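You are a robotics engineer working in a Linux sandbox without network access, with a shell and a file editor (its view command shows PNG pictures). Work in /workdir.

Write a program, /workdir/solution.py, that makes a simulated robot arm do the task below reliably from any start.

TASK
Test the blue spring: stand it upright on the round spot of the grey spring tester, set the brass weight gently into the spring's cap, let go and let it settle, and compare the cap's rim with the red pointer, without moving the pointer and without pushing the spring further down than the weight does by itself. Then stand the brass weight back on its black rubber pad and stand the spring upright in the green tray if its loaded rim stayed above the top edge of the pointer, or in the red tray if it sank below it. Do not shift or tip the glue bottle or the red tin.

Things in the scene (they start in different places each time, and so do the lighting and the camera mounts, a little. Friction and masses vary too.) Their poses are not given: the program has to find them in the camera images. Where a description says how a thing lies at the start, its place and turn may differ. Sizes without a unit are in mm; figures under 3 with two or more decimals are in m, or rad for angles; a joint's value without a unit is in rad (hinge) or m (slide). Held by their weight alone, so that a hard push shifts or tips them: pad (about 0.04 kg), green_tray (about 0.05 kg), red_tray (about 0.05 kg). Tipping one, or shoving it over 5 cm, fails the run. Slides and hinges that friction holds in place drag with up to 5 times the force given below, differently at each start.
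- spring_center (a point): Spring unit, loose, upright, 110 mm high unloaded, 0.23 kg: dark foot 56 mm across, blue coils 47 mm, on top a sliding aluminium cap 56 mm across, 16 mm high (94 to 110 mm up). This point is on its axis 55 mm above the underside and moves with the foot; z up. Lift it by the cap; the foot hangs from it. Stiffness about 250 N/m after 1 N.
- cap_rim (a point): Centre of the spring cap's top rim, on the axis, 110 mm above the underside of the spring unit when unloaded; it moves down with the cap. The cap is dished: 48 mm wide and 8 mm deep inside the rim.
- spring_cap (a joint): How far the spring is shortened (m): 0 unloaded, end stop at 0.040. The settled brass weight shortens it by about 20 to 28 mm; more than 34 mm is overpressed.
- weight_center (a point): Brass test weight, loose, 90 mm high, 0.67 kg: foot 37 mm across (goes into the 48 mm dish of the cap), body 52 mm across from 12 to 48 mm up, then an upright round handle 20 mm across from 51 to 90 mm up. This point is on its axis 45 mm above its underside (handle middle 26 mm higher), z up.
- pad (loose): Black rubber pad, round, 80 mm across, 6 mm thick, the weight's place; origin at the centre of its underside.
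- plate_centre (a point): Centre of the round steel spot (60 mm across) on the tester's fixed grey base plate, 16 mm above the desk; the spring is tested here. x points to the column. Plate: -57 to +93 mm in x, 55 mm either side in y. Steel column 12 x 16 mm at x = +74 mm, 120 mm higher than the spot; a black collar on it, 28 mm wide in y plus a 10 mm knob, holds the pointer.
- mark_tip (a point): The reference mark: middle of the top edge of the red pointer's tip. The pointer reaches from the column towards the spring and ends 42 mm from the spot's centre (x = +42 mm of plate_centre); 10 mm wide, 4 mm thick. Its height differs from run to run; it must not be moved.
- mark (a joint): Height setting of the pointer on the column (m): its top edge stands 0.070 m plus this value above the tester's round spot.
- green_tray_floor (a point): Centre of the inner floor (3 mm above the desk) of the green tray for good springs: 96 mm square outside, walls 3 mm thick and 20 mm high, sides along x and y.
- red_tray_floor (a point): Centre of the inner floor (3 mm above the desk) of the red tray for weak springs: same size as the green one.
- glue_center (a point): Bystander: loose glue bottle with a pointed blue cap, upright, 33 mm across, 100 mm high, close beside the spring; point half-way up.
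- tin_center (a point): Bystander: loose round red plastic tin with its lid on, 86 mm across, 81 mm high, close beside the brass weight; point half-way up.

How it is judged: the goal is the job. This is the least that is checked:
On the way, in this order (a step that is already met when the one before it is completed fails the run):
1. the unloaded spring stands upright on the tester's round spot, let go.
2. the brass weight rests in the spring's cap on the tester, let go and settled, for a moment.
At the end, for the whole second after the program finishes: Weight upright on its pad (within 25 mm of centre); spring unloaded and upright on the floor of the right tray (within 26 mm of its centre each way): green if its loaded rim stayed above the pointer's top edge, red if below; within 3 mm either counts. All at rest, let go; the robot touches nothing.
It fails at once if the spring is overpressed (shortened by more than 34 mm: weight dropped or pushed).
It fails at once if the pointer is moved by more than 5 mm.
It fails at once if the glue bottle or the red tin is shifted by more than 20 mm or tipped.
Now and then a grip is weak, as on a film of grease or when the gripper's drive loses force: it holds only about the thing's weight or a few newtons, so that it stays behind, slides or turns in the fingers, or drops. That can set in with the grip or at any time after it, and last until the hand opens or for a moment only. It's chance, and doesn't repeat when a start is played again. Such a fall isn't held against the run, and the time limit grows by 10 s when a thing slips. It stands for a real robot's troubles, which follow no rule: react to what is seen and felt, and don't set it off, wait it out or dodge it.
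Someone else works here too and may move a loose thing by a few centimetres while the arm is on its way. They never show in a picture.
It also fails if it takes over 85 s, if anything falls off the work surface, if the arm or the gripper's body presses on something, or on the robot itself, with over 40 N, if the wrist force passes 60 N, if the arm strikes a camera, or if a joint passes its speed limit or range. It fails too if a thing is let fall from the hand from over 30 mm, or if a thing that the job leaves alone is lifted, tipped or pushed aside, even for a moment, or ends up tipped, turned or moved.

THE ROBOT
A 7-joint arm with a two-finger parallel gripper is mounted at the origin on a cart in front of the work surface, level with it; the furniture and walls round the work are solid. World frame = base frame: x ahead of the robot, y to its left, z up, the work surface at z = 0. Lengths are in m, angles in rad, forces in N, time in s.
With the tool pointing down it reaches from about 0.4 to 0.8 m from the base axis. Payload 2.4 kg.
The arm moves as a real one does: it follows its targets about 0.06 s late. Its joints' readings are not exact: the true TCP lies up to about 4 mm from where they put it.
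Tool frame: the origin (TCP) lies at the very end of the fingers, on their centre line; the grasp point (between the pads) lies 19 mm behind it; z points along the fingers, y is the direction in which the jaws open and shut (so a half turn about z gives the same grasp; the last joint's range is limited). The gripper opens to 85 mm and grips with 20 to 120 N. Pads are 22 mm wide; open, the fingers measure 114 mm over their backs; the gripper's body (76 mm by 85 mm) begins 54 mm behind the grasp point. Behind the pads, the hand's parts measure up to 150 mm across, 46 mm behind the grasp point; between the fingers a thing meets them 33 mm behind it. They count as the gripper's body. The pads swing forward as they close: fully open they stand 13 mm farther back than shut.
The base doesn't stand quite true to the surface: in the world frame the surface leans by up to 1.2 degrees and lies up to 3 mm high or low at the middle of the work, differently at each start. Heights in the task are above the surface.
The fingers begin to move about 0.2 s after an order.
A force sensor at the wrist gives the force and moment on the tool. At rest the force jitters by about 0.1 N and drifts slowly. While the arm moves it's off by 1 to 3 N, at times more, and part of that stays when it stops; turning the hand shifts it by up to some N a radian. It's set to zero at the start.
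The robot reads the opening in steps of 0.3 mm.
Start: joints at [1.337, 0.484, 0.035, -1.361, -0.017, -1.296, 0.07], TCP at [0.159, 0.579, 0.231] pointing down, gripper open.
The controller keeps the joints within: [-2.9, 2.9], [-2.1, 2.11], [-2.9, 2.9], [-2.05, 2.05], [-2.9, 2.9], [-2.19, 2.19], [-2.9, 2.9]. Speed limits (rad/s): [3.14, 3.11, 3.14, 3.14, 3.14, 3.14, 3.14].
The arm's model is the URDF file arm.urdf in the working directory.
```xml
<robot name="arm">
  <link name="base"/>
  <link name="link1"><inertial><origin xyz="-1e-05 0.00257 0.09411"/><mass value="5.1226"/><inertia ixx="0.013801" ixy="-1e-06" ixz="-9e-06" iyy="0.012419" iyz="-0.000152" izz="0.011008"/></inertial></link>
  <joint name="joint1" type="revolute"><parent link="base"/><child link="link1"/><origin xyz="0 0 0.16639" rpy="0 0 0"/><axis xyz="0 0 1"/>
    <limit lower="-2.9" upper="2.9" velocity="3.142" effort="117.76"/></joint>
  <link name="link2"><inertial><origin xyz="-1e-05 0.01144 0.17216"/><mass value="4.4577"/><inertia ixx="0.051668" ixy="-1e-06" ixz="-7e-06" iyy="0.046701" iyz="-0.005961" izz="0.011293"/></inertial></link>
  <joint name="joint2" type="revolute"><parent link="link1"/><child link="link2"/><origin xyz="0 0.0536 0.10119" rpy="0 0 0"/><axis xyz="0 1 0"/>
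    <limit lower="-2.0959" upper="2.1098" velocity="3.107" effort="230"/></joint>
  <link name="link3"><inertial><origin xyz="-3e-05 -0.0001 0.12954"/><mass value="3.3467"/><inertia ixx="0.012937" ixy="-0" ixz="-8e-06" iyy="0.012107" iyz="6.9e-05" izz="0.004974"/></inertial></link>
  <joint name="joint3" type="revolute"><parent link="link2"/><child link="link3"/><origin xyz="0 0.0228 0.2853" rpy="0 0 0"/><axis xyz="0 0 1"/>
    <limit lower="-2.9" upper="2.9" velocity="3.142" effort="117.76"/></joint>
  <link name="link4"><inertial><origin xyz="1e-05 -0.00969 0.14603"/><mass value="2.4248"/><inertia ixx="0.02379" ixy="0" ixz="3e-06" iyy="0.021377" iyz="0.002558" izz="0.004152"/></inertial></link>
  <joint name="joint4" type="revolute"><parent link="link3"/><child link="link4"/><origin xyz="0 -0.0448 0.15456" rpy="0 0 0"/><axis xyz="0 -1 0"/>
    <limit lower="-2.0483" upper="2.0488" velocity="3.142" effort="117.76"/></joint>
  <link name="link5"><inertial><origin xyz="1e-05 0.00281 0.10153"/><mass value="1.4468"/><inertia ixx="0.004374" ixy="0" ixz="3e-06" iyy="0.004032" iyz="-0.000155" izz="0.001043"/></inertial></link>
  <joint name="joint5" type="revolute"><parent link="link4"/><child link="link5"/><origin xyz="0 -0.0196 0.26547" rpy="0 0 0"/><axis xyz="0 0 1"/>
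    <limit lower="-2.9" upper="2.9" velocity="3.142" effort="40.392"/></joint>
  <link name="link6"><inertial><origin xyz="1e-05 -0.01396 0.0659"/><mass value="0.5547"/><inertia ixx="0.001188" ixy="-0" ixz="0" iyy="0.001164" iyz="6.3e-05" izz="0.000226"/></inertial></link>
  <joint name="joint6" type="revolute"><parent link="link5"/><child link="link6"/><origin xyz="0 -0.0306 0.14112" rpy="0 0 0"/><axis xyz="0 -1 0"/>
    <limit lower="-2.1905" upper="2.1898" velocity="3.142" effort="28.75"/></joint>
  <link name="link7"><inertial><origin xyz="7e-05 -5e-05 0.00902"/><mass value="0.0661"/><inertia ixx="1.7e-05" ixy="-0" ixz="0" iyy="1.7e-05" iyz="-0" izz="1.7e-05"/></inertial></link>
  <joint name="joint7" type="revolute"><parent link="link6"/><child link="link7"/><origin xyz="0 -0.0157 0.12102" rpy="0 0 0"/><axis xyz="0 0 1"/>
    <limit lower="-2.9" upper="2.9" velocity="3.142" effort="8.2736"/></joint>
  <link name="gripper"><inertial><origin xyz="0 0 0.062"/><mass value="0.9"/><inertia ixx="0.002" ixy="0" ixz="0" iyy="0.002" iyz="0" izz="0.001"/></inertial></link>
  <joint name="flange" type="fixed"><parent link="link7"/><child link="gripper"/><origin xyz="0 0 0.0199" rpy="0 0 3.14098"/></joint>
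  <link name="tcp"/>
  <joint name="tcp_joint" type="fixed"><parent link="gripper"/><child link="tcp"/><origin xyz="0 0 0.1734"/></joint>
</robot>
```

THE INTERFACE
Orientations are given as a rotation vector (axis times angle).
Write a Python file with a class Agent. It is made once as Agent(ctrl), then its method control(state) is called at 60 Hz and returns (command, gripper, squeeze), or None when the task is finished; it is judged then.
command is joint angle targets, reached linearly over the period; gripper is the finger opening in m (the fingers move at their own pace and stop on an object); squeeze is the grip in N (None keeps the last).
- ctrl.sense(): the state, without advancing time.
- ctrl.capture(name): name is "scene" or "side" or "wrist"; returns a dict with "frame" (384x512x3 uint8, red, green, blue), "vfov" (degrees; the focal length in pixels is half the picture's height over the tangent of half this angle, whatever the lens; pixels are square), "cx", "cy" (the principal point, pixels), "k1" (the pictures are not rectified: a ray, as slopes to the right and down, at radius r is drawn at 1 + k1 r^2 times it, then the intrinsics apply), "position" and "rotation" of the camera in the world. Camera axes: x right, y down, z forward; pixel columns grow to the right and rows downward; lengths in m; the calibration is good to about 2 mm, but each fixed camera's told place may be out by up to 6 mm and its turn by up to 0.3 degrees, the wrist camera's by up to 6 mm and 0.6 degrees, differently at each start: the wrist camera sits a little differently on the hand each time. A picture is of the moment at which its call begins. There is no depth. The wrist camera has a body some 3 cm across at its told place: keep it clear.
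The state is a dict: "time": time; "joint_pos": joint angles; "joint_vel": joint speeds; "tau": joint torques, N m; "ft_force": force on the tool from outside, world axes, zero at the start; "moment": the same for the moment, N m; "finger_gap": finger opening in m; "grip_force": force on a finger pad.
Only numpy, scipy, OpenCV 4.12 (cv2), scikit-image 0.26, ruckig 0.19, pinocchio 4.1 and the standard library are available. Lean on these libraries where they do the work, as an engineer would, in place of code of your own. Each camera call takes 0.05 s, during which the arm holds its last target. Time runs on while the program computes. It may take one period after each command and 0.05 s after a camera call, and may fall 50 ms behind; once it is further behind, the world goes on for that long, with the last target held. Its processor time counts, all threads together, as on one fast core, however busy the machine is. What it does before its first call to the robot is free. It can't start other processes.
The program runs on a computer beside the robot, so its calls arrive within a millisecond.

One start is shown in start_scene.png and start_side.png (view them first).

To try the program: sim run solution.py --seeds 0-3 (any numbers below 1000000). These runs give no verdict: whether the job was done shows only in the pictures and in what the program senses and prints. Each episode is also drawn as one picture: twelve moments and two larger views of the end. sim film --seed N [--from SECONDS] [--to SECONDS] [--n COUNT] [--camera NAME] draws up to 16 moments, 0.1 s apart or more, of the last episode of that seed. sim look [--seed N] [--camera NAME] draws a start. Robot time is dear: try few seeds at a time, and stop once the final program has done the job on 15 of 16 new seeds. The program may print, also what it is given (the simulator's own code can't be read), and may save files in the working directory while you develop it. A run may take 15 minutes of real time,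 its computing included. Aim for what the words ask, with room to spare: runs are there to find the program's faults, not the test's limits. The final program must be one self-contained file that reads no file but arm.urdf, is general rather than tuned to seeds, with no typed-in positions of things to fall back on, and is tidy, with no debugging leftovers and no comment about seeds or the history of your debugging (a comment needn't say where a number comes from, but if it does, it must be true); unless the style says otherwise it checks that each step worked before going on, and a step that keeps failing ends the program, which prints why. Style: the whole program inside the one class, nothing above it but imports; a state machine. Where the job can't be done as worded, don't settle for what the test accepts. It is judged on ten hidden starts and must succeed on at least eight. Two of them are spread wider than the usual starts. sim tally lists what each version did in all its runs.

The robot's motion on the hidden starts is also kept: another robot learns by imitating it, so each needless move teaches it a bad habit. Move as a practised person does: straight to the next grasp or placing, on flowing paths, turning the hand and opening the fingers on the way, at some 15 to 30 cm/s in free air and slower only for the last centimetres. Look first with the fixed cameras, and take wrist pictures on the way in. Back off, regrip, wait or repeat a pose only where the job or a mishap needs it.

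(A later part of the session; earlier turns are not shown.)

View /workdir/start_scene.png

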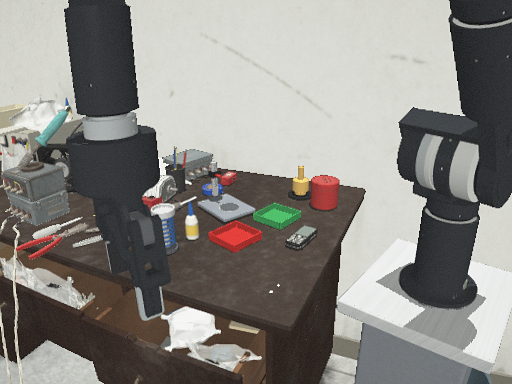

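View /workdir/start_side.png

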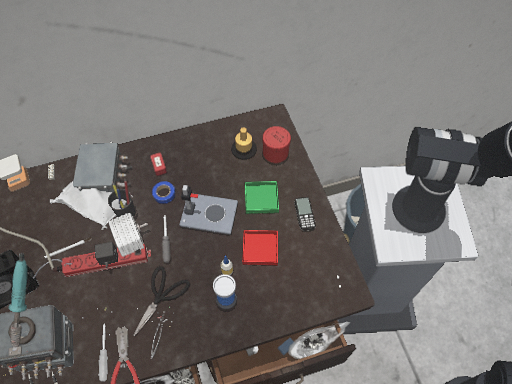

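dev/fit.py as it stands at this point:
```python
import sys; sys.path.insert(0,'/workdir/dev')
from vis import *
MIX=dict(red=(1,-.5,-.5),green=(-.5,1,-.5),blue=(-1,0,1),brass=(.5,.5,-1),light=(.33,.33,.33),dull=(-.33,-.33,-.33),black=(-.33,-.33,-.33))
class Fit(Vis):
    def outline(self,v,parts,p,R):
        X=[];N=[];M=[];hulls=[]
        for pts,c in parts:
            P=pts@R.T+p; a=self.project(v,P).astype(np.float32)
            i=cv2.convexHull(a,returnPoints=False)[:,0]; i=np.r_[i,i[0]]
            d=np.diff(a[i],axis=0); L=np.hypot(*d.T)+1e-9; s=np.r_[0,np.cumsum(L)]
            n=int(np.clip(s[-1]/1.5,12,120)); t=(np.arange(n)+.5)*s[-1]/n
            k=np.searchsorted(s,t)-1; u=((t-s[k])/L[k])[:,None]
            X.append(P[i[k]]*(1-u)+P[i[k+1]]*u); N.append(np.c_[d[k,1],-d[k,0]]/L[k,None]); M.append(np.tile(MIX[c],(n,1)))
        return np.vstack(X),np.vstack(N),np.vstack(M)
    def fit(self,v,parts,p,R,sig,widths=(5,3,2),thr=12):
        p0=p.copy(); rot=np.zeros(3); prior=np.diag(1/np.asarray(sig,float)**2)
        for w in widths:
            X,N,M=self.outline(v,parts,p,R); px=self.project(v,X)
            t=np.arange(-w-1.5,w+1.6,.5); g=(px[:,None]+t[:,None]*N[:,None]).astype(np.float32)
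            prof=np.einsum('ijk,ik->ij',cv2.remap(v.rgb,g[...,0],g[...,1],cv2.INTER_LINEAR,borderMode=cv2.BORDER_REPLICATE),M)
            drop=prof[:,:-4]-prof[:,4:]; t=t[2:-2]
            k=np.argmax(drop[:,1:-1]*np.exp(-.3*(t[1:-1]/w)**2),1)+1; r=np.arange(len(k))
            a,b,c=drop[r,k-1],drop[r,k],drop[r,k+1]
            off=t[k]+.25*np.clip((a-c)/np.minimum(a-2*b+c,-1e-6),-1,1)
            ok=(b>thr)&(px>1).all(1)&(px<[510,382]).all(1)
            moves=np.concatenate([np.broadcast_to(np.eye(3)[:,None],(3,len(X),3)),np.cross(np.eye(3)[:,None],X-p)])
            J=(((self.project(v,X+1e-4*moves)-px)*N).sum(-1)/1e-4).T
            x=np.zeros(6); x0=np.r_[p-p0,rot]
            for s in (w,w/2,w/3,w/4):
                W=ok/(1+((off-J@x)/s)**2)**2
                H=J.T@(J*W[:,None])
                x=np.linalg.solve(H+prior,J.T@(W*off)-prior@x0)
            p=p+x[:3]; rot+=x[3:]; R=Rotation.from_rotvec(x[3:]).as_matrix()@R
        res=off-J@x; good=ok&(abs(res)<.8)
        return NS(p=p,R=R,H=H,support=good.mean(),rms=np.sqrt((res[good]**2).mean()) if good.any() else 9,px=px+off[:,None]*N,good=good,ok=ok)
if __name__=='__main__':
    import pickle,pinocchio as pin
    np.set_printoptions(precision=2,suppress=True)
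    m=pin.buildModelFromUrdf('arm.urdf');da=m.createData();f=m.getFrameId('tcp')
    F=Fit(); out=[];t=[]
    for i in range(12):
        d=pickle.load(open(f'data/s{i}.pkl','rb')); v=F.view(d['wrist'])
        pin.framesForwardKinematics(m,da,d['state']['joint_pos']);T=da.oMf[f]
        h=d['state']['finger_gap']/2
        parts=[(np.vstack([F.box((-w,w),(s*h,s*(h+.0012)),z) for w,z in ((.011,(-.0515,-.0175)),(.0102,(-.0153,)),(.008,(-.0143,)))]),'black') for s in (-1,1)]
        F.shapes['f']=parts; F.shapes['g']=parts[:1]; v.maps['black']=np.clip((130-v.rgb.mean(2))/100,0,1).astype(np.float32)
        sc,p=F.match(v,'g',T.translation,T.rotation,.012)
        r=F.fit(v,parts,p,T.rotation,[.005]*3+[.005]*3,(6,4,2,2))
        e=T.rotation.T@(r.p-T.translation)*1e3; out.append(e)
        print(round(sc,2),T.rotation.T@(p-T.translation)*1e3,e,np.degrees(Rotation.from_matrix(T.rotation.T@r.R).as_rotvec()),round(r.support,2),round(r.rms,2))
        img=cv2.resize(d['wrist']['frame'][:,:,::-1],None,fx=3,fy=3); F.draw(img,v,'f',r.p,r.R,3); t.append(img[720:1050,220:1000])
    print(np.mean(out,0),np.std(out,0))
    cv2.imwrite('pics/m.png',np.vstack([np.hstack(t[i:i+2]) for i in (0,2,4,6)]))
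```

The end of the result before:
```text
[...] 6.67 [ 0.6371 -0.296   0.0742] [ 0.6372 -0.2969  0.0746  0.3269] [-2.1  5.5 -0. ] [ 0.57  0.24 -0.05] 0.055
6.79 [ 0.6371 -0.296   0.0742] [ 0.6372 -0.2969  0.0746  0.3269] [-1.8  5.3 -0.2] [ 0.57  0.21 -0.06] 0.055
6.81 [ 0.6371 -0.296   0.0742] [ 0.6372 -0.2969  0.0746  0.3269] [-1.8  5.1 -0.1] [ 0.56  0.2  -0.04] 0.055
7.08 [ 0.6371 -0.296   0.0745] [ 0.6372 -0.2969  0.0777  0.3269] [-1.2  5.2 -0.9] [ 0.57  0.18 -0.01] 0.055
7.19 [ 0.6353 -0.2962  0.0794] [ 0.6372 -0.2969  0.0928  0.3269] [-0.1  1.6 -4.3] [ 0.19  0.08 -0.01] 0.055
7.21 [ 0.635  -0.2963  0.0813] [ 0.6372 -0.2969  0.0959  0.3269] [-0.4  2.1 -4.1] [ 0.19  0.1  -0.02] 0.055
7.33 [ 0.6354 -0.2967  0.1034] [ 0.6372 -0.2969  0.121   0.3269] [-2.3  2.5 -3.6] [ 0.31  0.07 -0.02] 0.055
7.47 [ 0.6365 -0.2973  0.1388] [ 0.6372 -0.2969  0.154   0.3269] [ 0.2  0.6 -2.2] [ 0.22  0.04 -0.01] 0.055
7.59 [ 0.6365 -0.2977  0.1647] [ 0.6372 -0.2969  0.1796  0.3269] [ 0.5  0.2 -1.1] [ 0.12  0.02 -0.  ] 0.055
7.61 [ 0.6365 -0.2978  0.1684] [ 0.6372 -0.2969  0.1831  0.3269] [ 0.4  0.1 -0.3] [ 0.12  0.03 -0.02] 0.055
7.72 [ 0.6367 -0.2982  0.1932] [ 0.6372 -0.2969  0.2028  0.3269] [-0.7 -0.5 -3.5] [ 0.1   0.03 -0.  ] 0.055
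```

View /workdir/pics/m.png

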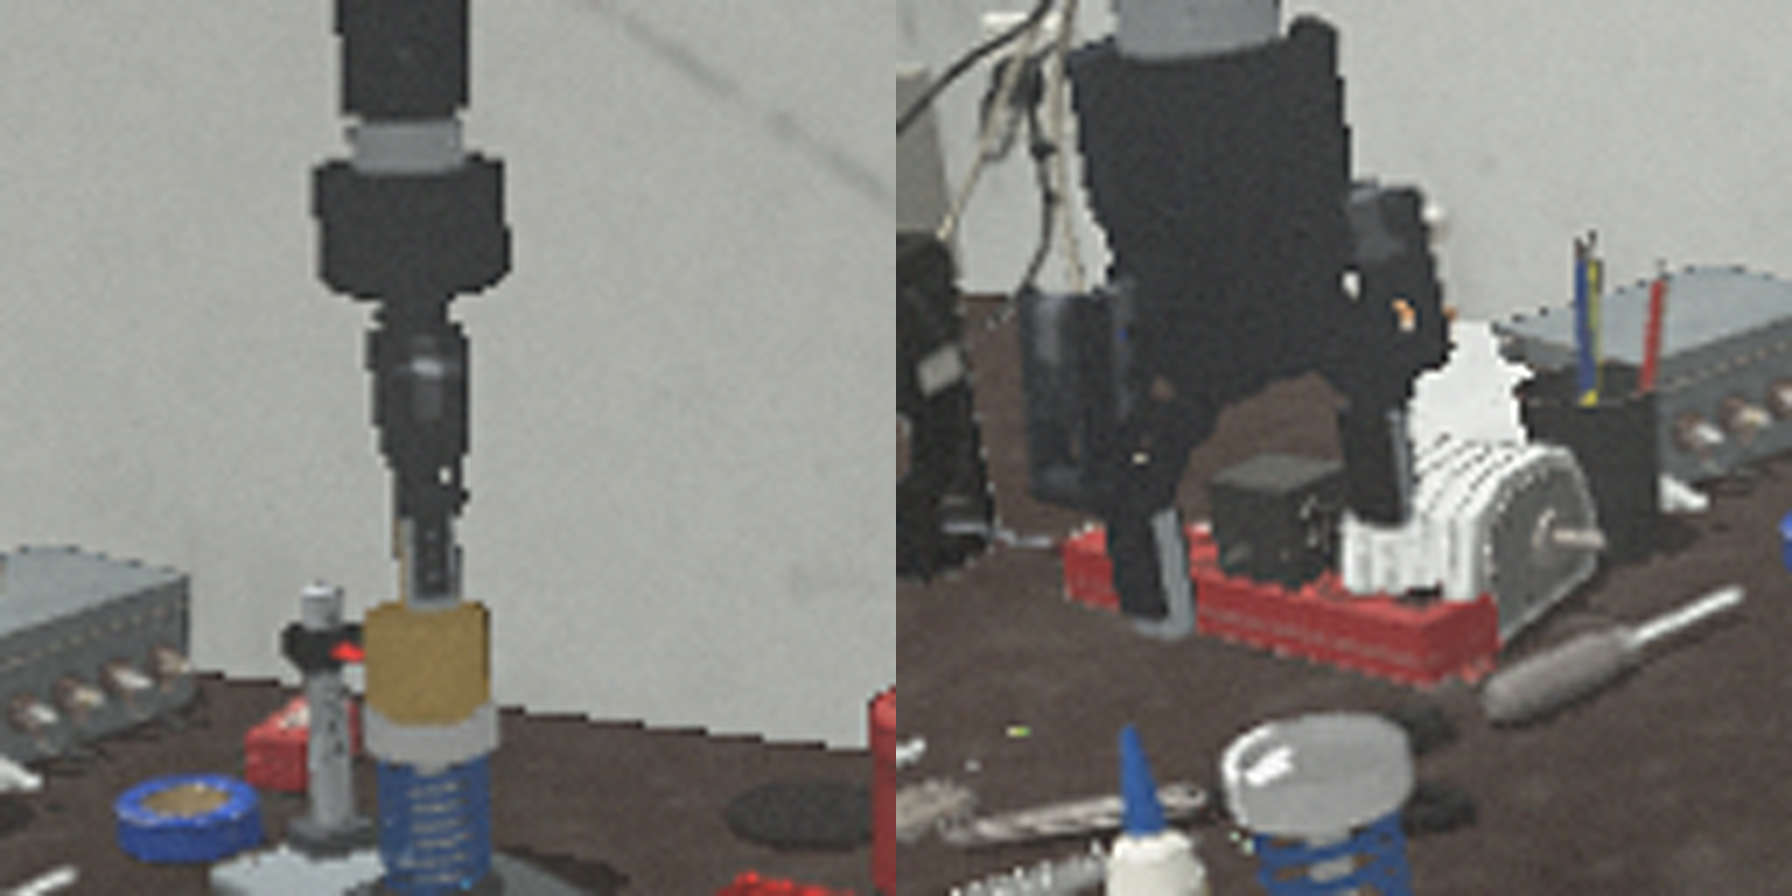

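```bash
cd /workdir; python - <<'E'
import pickle,numpy as np,cv2
P=[pickle.load(open(f'data/p{i}.pkl','rb'))[1] for i in range(3)]
def c(s,i,x,y,g=1): return cv2.resize(np.clip(P[s][i]['frame'][y:y+180,x:x+180,::-1]*float(g),0,255).astype(np.uint8),None,fx=3.6,fy=3.6,interpolation=cv2.INTER_CUBIC)
cv2.imwrite('pics/m.png',np.vstack([np.hstack([c(0,30,165,135),c(1,30,130,135),c(2,30,170,135)]),np.hstack([c(0,15,190,120),c(2,22,140,140),c(0,23,140,140,1.5)]),np.hstack([c(0,34,220,100,2),c(0,35,180,80,2),c(1,35,150,80,2)])]))
E
```

View /workdir/pics/m.png

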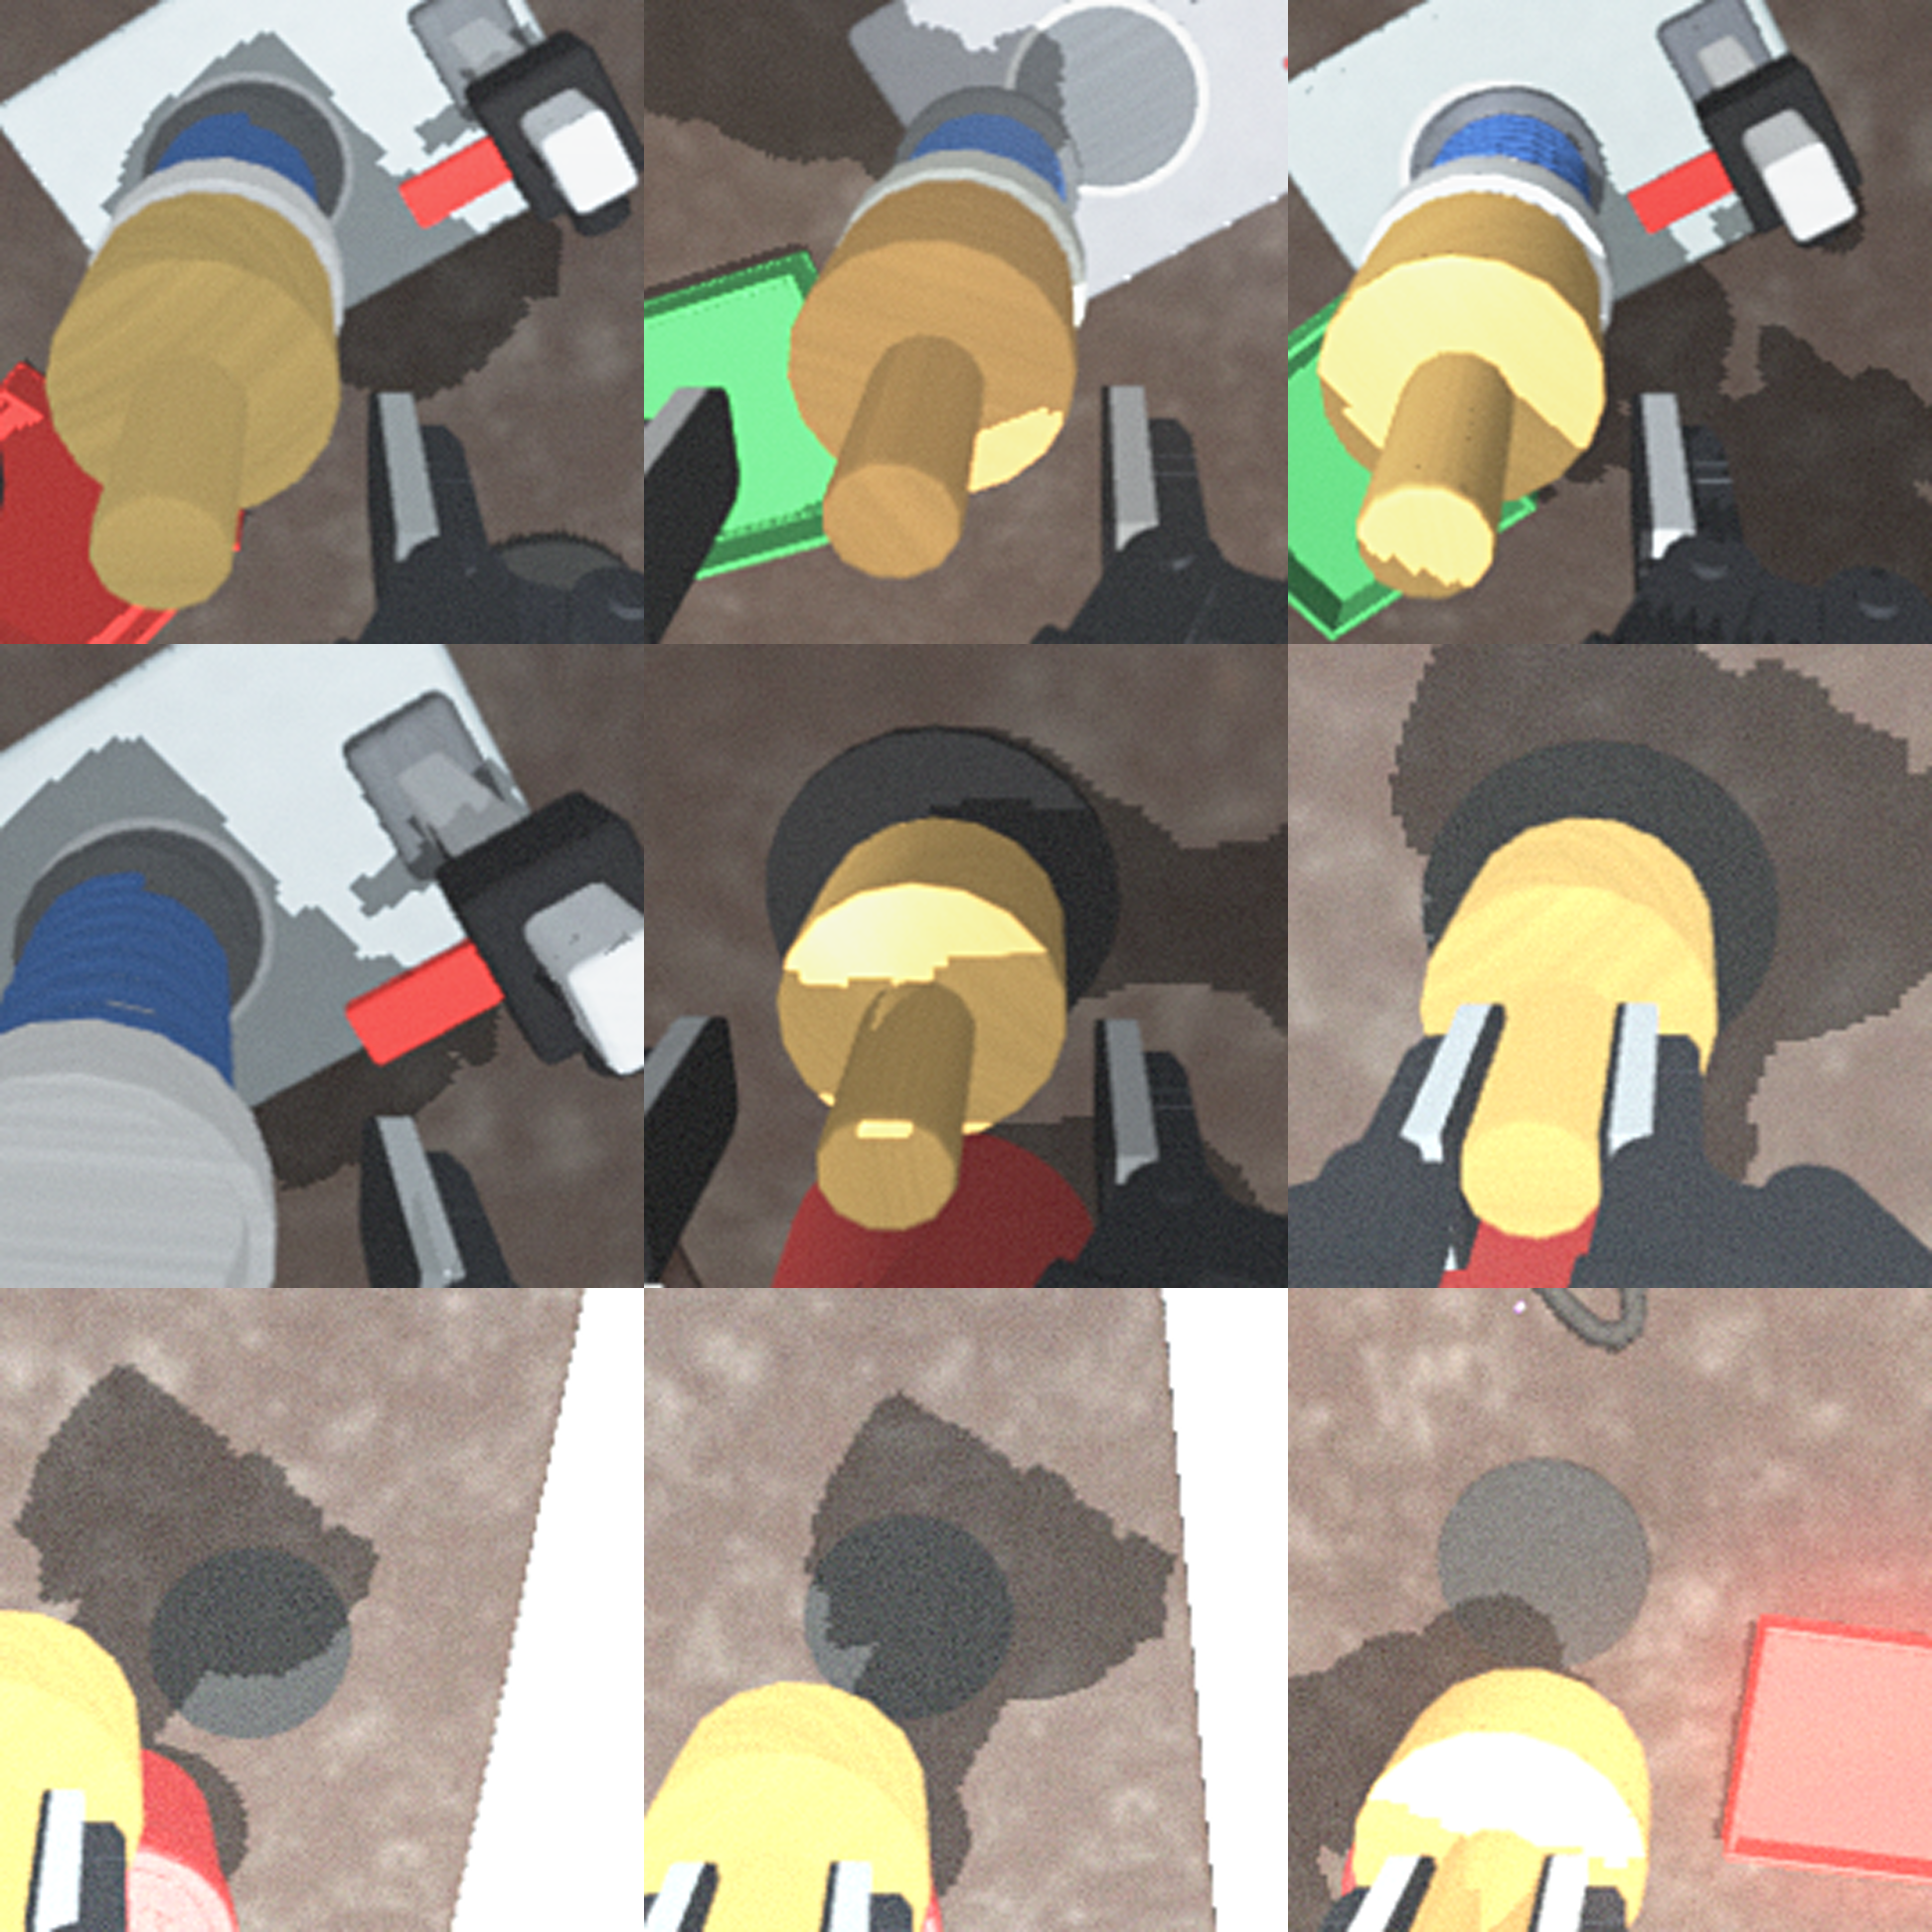

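```bash
cd /workdir; cat > dev/per.py <<'E'
from types import SimpleNamespace
import cv2
import numpy as np
import pinocchio as pin

class Per:
    EDGE_MIX = {"red": (1, -.5, -.5), "green": (-.5, 1, -.5), "blue": (-1, 0, 1), "brass": (.2, .8, -1),
                "light": (.33, .33, .33), "steel": (-.2, .4, .8), "dull": (-.33, -.33, -.33),
                "black": (-.33, -.33, -.33), "rubber": (-3, 1.5, 1.5), "cap": (.33,.33,.33)}
    def __init__(self):
        cyl, box = self.cylinder, self.box
        tray = box((-.048, .048), (-.048, .048), (0, .020))
        plate = box((-.057, .093), (-.055, .055), (.004, .015))
        self.shapes = {
            "spring": [(cyl(.0235, .012, .094), "blue"), (cyl(.028, .094, .110), "light")],
            "weight": [(cyl(.0258, .012, .048), "brass"), (cyl(.0099, .051, .090), "brass")],
            "tin": [(cyl(.043, 0, .081), "red")],
            "glue": [(cyl(.0165, .010, .045), "brass"),
                     (np.vstack([cyl(.0165, .045, .055), cyl(.008, .068)]), "light"),
                     (np.vstack([cyl(.006, .068, .080), cyl(.002, .100)]), "blue")],
            "pad": [(cyl(.040, 0, .006), "rubber")],
            "red tray": [(tray, "red")], "green tray": [(tray, "green")],
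            "tester": [(plate, "steel")],
            "spot": [(cyl(.053, .016), "light"), (cyl(.030, .016), "dull")],
            "pointer": [(box((0, .018), (-.005, .005), (-.004, 0)), "red")]}
        self.edges = dict(self.shapes, spring=[(cyl(.028, .094, .110), "cap"), (cyl(.028, .110), "cap")],
                          tester=[(plate, "steel"), (cyl(.030, .016), "dull")])
        self.model = pin.buildModelFromUrdf("arm.urdf"); self.data=self.model.createData(); self.tcp=self.model.getFrameId("tcp")
    def fk(self,q):
        pin.framesForwardKinematics(self.model,self.data,q); return self.data.oMf[self.tcp].copy()
    @staticmethod
    def cylinder(radius, *heights):
        a = np.linspace(0, 2 * np.pi, 48, endpoint=False)
        return np.vstack([np.c_[radius * np.cos(a), radius * np.sin(a), np.full(48, z)] for z in heights])
    @staticmethod
    def box(xs, ys, zs):
        return np.array([(x, y, z) for x in xs for y in ys for z in zs], float)
    @staticmethod
    def turn(yaw): return pin.rpy.rpyToMatrix(0, 0, yaw)
    def view(self, shot):
        rgb = shot["frame"].astype(np.float32)
        return SimpleNamespace(rgb=rgb, f=rgb.shape[0] / 2 / np.tan(np.radians(shot["vfov"]) / 2), c=np.array([shot["cx"], shot["cy"]]), k1=shot["k1"],
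            p=np.array(shot["position"]), R=pin.exp3(np.array(shot["rotation"])), free=np.ones(rgb.shape[:2], np.float32), maps={})
    def mask(self,view,pts):
        cv2.fillConvexPoly(view.free, cv2.convexHull(self.project(view, pts).astype(np.int32)), 0)
    def hand(self,gap):
        tip=.013*(gap/.085)**2.5; out=[self.cylinder(.040,-.085,-.11)]
        for s in (-1,1):
            y=gap/2
            out.append(self.box((-.013,.013),(s*(y-.001),s*(y+.016)),(-tip,-tip-.045)))
            out.append(np.vstack([self.box((-.02,.02),(s*y,s*(y+.034)),(-tip-.040,)),self.box((-.02,.02),(s*.008,s*.075),(-.09,))]))
        return out
    @staticmethod
    def project(view, points):
        q = (points - view.p) @ view.R
        s = q[..., :2] / np.maximum(q[..., 2:], 1e-3)
        return view.c + view.f * s * (1 + view.k1 * np.minimum((s * s).sum(-1, keepdims=True), 2))
    @staticmethod
    def on_plane(view, pixel, z):
        s = drawn = (pixel - view.c) / view.f
        for _ in range(6):
            s = drawn / (1 + view.k1 * min(s @ s, 2))
        ray = view.R @ np.r_[s, 1]
        return view.p + ray * (z - view.p[2]) / ray[2]
    @staticmethod
    def colour(view, name):
        if name not in view.maps:
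            r, g, b = cv2.split(cv2.blur(view.rgb, (5, 5)) if name in ("rubber","steel") else view.rgb)
            if name == "red": m = ((r - np.maximum(g, b)) / (r + 10) - .22) / .2
            elif name == "green": m = ((g - np.maximum(r, b)) / (g + 10) - .05) / .2
            elif name == "blue": m = ((b - r) / (b + 10) - .12) / .15
            elif name == "brass": m = np.minimum(((np.minimum(r, g) - b) / (g + 10) - .12) / .18,(g-50)/30)
            elif name == "light": m = (np.minimum(np.minimum(r, g), b) - 95) / 70
            elif name == "dull": m = (170 - g) / 45 * (b >= r - 4)
            elif name == "black": m = (130 - g) / 100
            else:
                warmth = (r - (g + b) / 2) / (g + 5)
                dark = g[::4, ::4] < 110
                desk = np.percentile(warmth[::4, ::4][dark & (view.free[::4, ::4] > 0)], 65)
                cool = np.minimum((desk - warmth - .035) / .05, (.3 - abs(warmth)) / .05)
                m = np.minimum(cool, (100 - g) / 20 if name == "rubber" else (g - 65) / 30)
            view.maps[name] = np.clip(m, 0, 1) * view.free
        return view.maps[name]
    def match(self, view, parts, p, R, reach):
        scale = view.f / np.linalg.norm(p - view.p)
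        step = max(1, round(scale / 450))
        rim, slack = max(2, round(.008 * scale / step)), int(reach * scale / step)
        outlines = [self.project(view, points @ R.T + p) / step for points, _ in parts]
        corner = np.floor(np.vstack(outlines).min(0)).astype(int) - rim - 1
        size = np.ceil(np.vstack(outlines).max(0)).astype(int) + rim + 2 - corner
        if size.max() > 250: return 0., p
        colours = list(dict.fromkeys(c for _, c in parts))
        label = np.zeros(size[::-1], np.uint8)
        for outline, (_, c) in zip(outlines, parts):
            hull = cv2.convexHull(np.round((outline - corner) * 16).astype(np.int32))
            cv2.fillConvexPoly(label, hull, colours.index(c) + 1, shift=4)
        crop = np.float32([[1 / step, 0, slack - corner[0]], [0, 1 / step, slack - corner[1]]])
        free = cv2.warpAffine(view.free, crop, tuple(size + 2 * slack))
        clear = free.min() > .99
        def share(image, area):
            seen = area.sum() if clear else cv2.matchTemplate(free, area, cv2.TM_CCORR)
            return cv2.matchTemplate(image, area, cv2.TM_CCORR) / (.8 * seen + .2 * area.sum() + 1e-3)
        score = 0
        for i, c in enumerate(colours):
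            image = cv2.warpAffine(self.colour(view, c), crop, tuple(size + 2 * slack))
            inside = (label == i + 1).astype(np.float32)
            ring = cv2.dilate(inside, cv2.getStructuringElement(cv2.MORPH_ELLIPSE, (2 * rim + 1,) * 2)) - inside
            score = score + np.sqrt(np.maximum(share(image, inside) - .6 * share(image, ring), 0)) / len(colours)
        _, best, _, where = cv2.minMaxLoc(score)
        middle = p + R @ parts[-1][0].mean(0)
        pixel = self.project(view, middle) + (np.array(where) - slack) * step
        return best ** 2, p + self.on_plane(view, pixel, middle[2]) - middle
    def outline(self, view, parts, p, R):
        found, hulls = [], []
        for points, c in parts:
            points = points @ R.T + p
            pixels = self.project(view, points).astype(np.float32)
            i = cv2.convexHull(pixels, returnPoints=False)[:, 0]
            i = np.r_[i, i[0]]
            side = np.diff(pixels[i], axis=0)
            length = np.hypot(*side.T) + 1e-9
            along = np.r_[0, np.cumsum(length)]
            n = int(np.clip(along[-1] / 1.5, 12, 120))
            t = (np.arange(n) + .5) * along[-1] / n
            k = np.searchsorted(along, t) - 1
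            u = ((t - along[k]) / length[k])[:, None]
            found.append(np.c_[points[i[k]] * (1 - u) + points[i[k + 1]] * u,
                               np.c_[side[k, 1], -side[k, 0]] / length[k, None], np.tile(self.EDGE_MIX[c], (n, 1)), np.full(n,c=="cap")])
            hulls.append(pixels[i])
        if parts[0][1]=="brass" and len(parts)==2:
            found=[f[[cv2.pointPolygonTest(h,tuple(a),False)<0 for a in self.project(view,f[:,:3])]] for f,h in zip(found,hulls[::-1])]
        found = np.vstack(found)
        pixels = self.project(view, found[:, :3]).astype(np.float32)
        found = found[cv2.remap(view.free, pixels[:, :1], pixels[:, 1:], cv2.INTER_NEAREST)[:, 0] > 0]
        return found[:, :3], found[:, 3:5], found[:, 5:8], found[:,8]>0
    def fit(self, view, parts, p, R, spread, widths=(6, 4, 2, 2)):
        prior, moved = np.diag(1 / np.square(spread)), np.zeros(6)
        for w in widths:
            points, normals, mix, either = self.outline(view, parts, p, R)
            if len(points) < 12:
                return SimpleNamespace(p=p, R=R, info=np.zeros((6, 6)), support=0, count=0, px=np.zeros((0,2)),good=[])
            pixels = self.project(view, points)
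            t = np.arange(-w - 1.5, w + 1.6, .5)
            grid = (pixels[:, None] + t[:, None] * normals[:, None]).astype(np.float32)
            rgb = cv2.remap(view.rgb, grid[..., 0], grid[..., 1], cv2.INTER_LINEAR, borderMode=cv2.BORDER_REPLICATE)
            profile = np.einsum("ijk,ik->ij", rgb, mix)
            drop, t = profile[:, :-4] - profile[:, 4:], t[3:-3]
            drop[either]=abs(drop[either])
            k = np.argmax(drop[:, 1:-1] * np.exp(-.5 * (t / w) ** 2), 1)
            a, b, c = (drop[np.arange(len(k)), k + j] for j in range(3))
            offset = t[k] + .25 * np.clip((a - c) / np.minimum(a - 2 * b + c, -1e-6), -1, 1)
            moves = np.concatenate([np.repeat(np.eye(3)[:, None], len(points), 1), np.cross(np.eye(3)[:, None], points - p)])
            J = ((self.project(view, points + 1e-4 * moves) - pixels) * normals).sum(-1).T / 1e-4
            x = np.zeros(6)
            for scale in (w, w / 2, w / 3, w / 4):
                trust = (b > 12) / (1 + ((offset - J @ x) / scale) ** 2) ** 2
                info = J.T @ (J * trust[:, None])
                x = np.linalg.solve(info + prior, J.T @ (trust * offset) - prior @ moved)
            p, R, moved = p + x[:3], pin.exp3(x[3:]) @ R, moved + x
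        good = (b > 12) & (abs(offset - J @ x) < .9)
        return SimpleNamespace(p=p, R=R, info=info, support=good.mean(), count=good.sum(), px=pixels+offset[:,None]*normals,good=good)
    def pads(self,view,T,gap):
        parts=[(np.vstack([self.box((-w,w),(k*gap/2,k*(gap/2+.0012)),z) for w,z in ((.011,(-.0515,-.0205)),(.0095,(-.0165,)),(.006,(-.0143,)))]),'black') for k in (-1,1)]
        r=self.fit(view,parts,self.match(view,parts[:1],T.translation,T.rotation,.012)[1],T.rotation,[.005]*6)
        return T.rotation.T@(r.p-T.translation),r.support
E
cat > dev/t1.py <<'E'
import sys; sys.path.insert(0,'dev')
from per import *
import pickle,time
np.set_printoptions(precision=1,suppress=True,linewidth=200); cv2.setNumThreads(1)
P=Per(); s=int(sys.argv[1]); log,pics=pickle.load(open(f'data/p{s}.pkl','rb'))
sv=P.view(pics[0]); 
side={0:dict(tester=(.579,-.063,-.31),weight=(.526,-.27),tray=(.464,.109),spring=(.553,.325),glue=(.635,.342),tin=(.43,-.245)),1:dict(tester=(.558,-.096,.21),weight=(.589,.217),tray=(.404,-.166),spring=(.624,-.207),glue=(.619,-.28),tin=(.489,.22)),2:dict(tester=(.518,-.106,-.1),weight=(.446,.249),tray=(.397,-.165),spring=(.649,-.289),glue=(.575,-.314),tin=(.347,.255))}[s]
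r=P.fit(sv,P.edges['tester'],np.r_[side['tester'][:2],0],P.turn(side['tester'][2]),[.005,.005,1e-4,1e-4,1e-4,.1],(3,2,2)); Rt=r.R; pt=r.p; print('side tester',pt*1e3,np.degrees(pin.log3(Rt)),r.support)
dc,sup=P.pads(P.view(pics[1]),P.fk(pics[1]['st']['joint_pos']),.0854); print(dc*1e3,sup)
tiles=[]
for i,p in enumerate(pics):
    if p['name']!='wrist' or i<2: continue
    t0=time.time(); v=P.view(p); T=P.fk(p['st']['joint_pos']); v.p=v.p-T.rotation@dc; g=p['st']['finger_gap']
    for h in P.hand(g): P.mask(v,h@T.rotation.T+T.translation)
    held=None if p['st']['grip_force']<10 else 'spring' if g>.04 else 'weight'; R=[]
    def do(n,p0,R0=np.eye(3),reach=.05,yaw=1e-4,sz=.004):
        t0=time.time(); sc,p1=P.match(v,P.shapes[n],np.array(p0,float),R0,reach); sc,p1=P.match(v,P.shapes[n],p1,R0,.01)
        r=P.fit(v,P.edges[n],p1,R0,[.005,.005,sz,1e-4,1e-4,yaw]); R.append(r)
        print(i,p['tag'],n,'sc %.2f sup %.2f n %d'%(sc,r.support,r.count),p1*1e3,r.p*1e3,'%.1f'%np.degrees(pin.log3(r.R)[2]),'%dms'%((time.time()-t0)*1e3),('tool',T.actInv(r.p)*1e3) if n==held else '');return r
    if held:
        r=do(held,T.act(np.array([0,0,.082 if held=='spring' else .056])),reach=.015)
        for pts,_ in P.shapes[held]+([(P.cylinder(.028,0,.012),0)] if held=='spring' else []): P.mask(v,pts*[1.06,1.06,1]+r.p)
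        v.maps={}
    if i<9: do('spring',(*side['spring'],0)); do('glue',(*side['glue'],0),reach=.025)
    if 10<=i<=14 or i in (41,42): do('tester',pt,Rt,.025,.05)
    if 17<=i<=22: do('weight',(*side['weight'],.006)); do('tin',(*side['tin'],0),reach=.025)
    if i in (15,16,17,18,24,25,33,34,37,38,39,40): do('spring',[(.578,-.07,.012),(.5203,-.1024,.012),(.512,-.1185,.01)][s])
    if i in (33,34,35,36,20,21,22): do('pad',(*side['weight'],0))
    if i in (41,42,43,44): do('green tray',(*side['tray'],0),yaw=.2)
    im=p['frame'][:,:,::-1].copy(); im[v.free==0,0]=130
    for r in R:
        for a,gd in zip(r.px,r.good): cv2.circle(im,tuple(np.round(a).astype(int)),1,(0,255,255) if gd else (255,0,255),-1)
    cv2.putText(im,str(i),(5,25),0,.9,(0,255,255),2)
    if i in (3,7,9,10,11,13,14,15,17,21,23,25,33,34,35,36,39,41,42,44): tiles.append(im)
cv2.imwrite('pics/m.png',np.vstack([np.hstack(tiles[i:i+4]) for i in range(0,20,4)]))
E
python dev/t1.py 2; python dev/t1.py 1; python dev/t1.py 0
```

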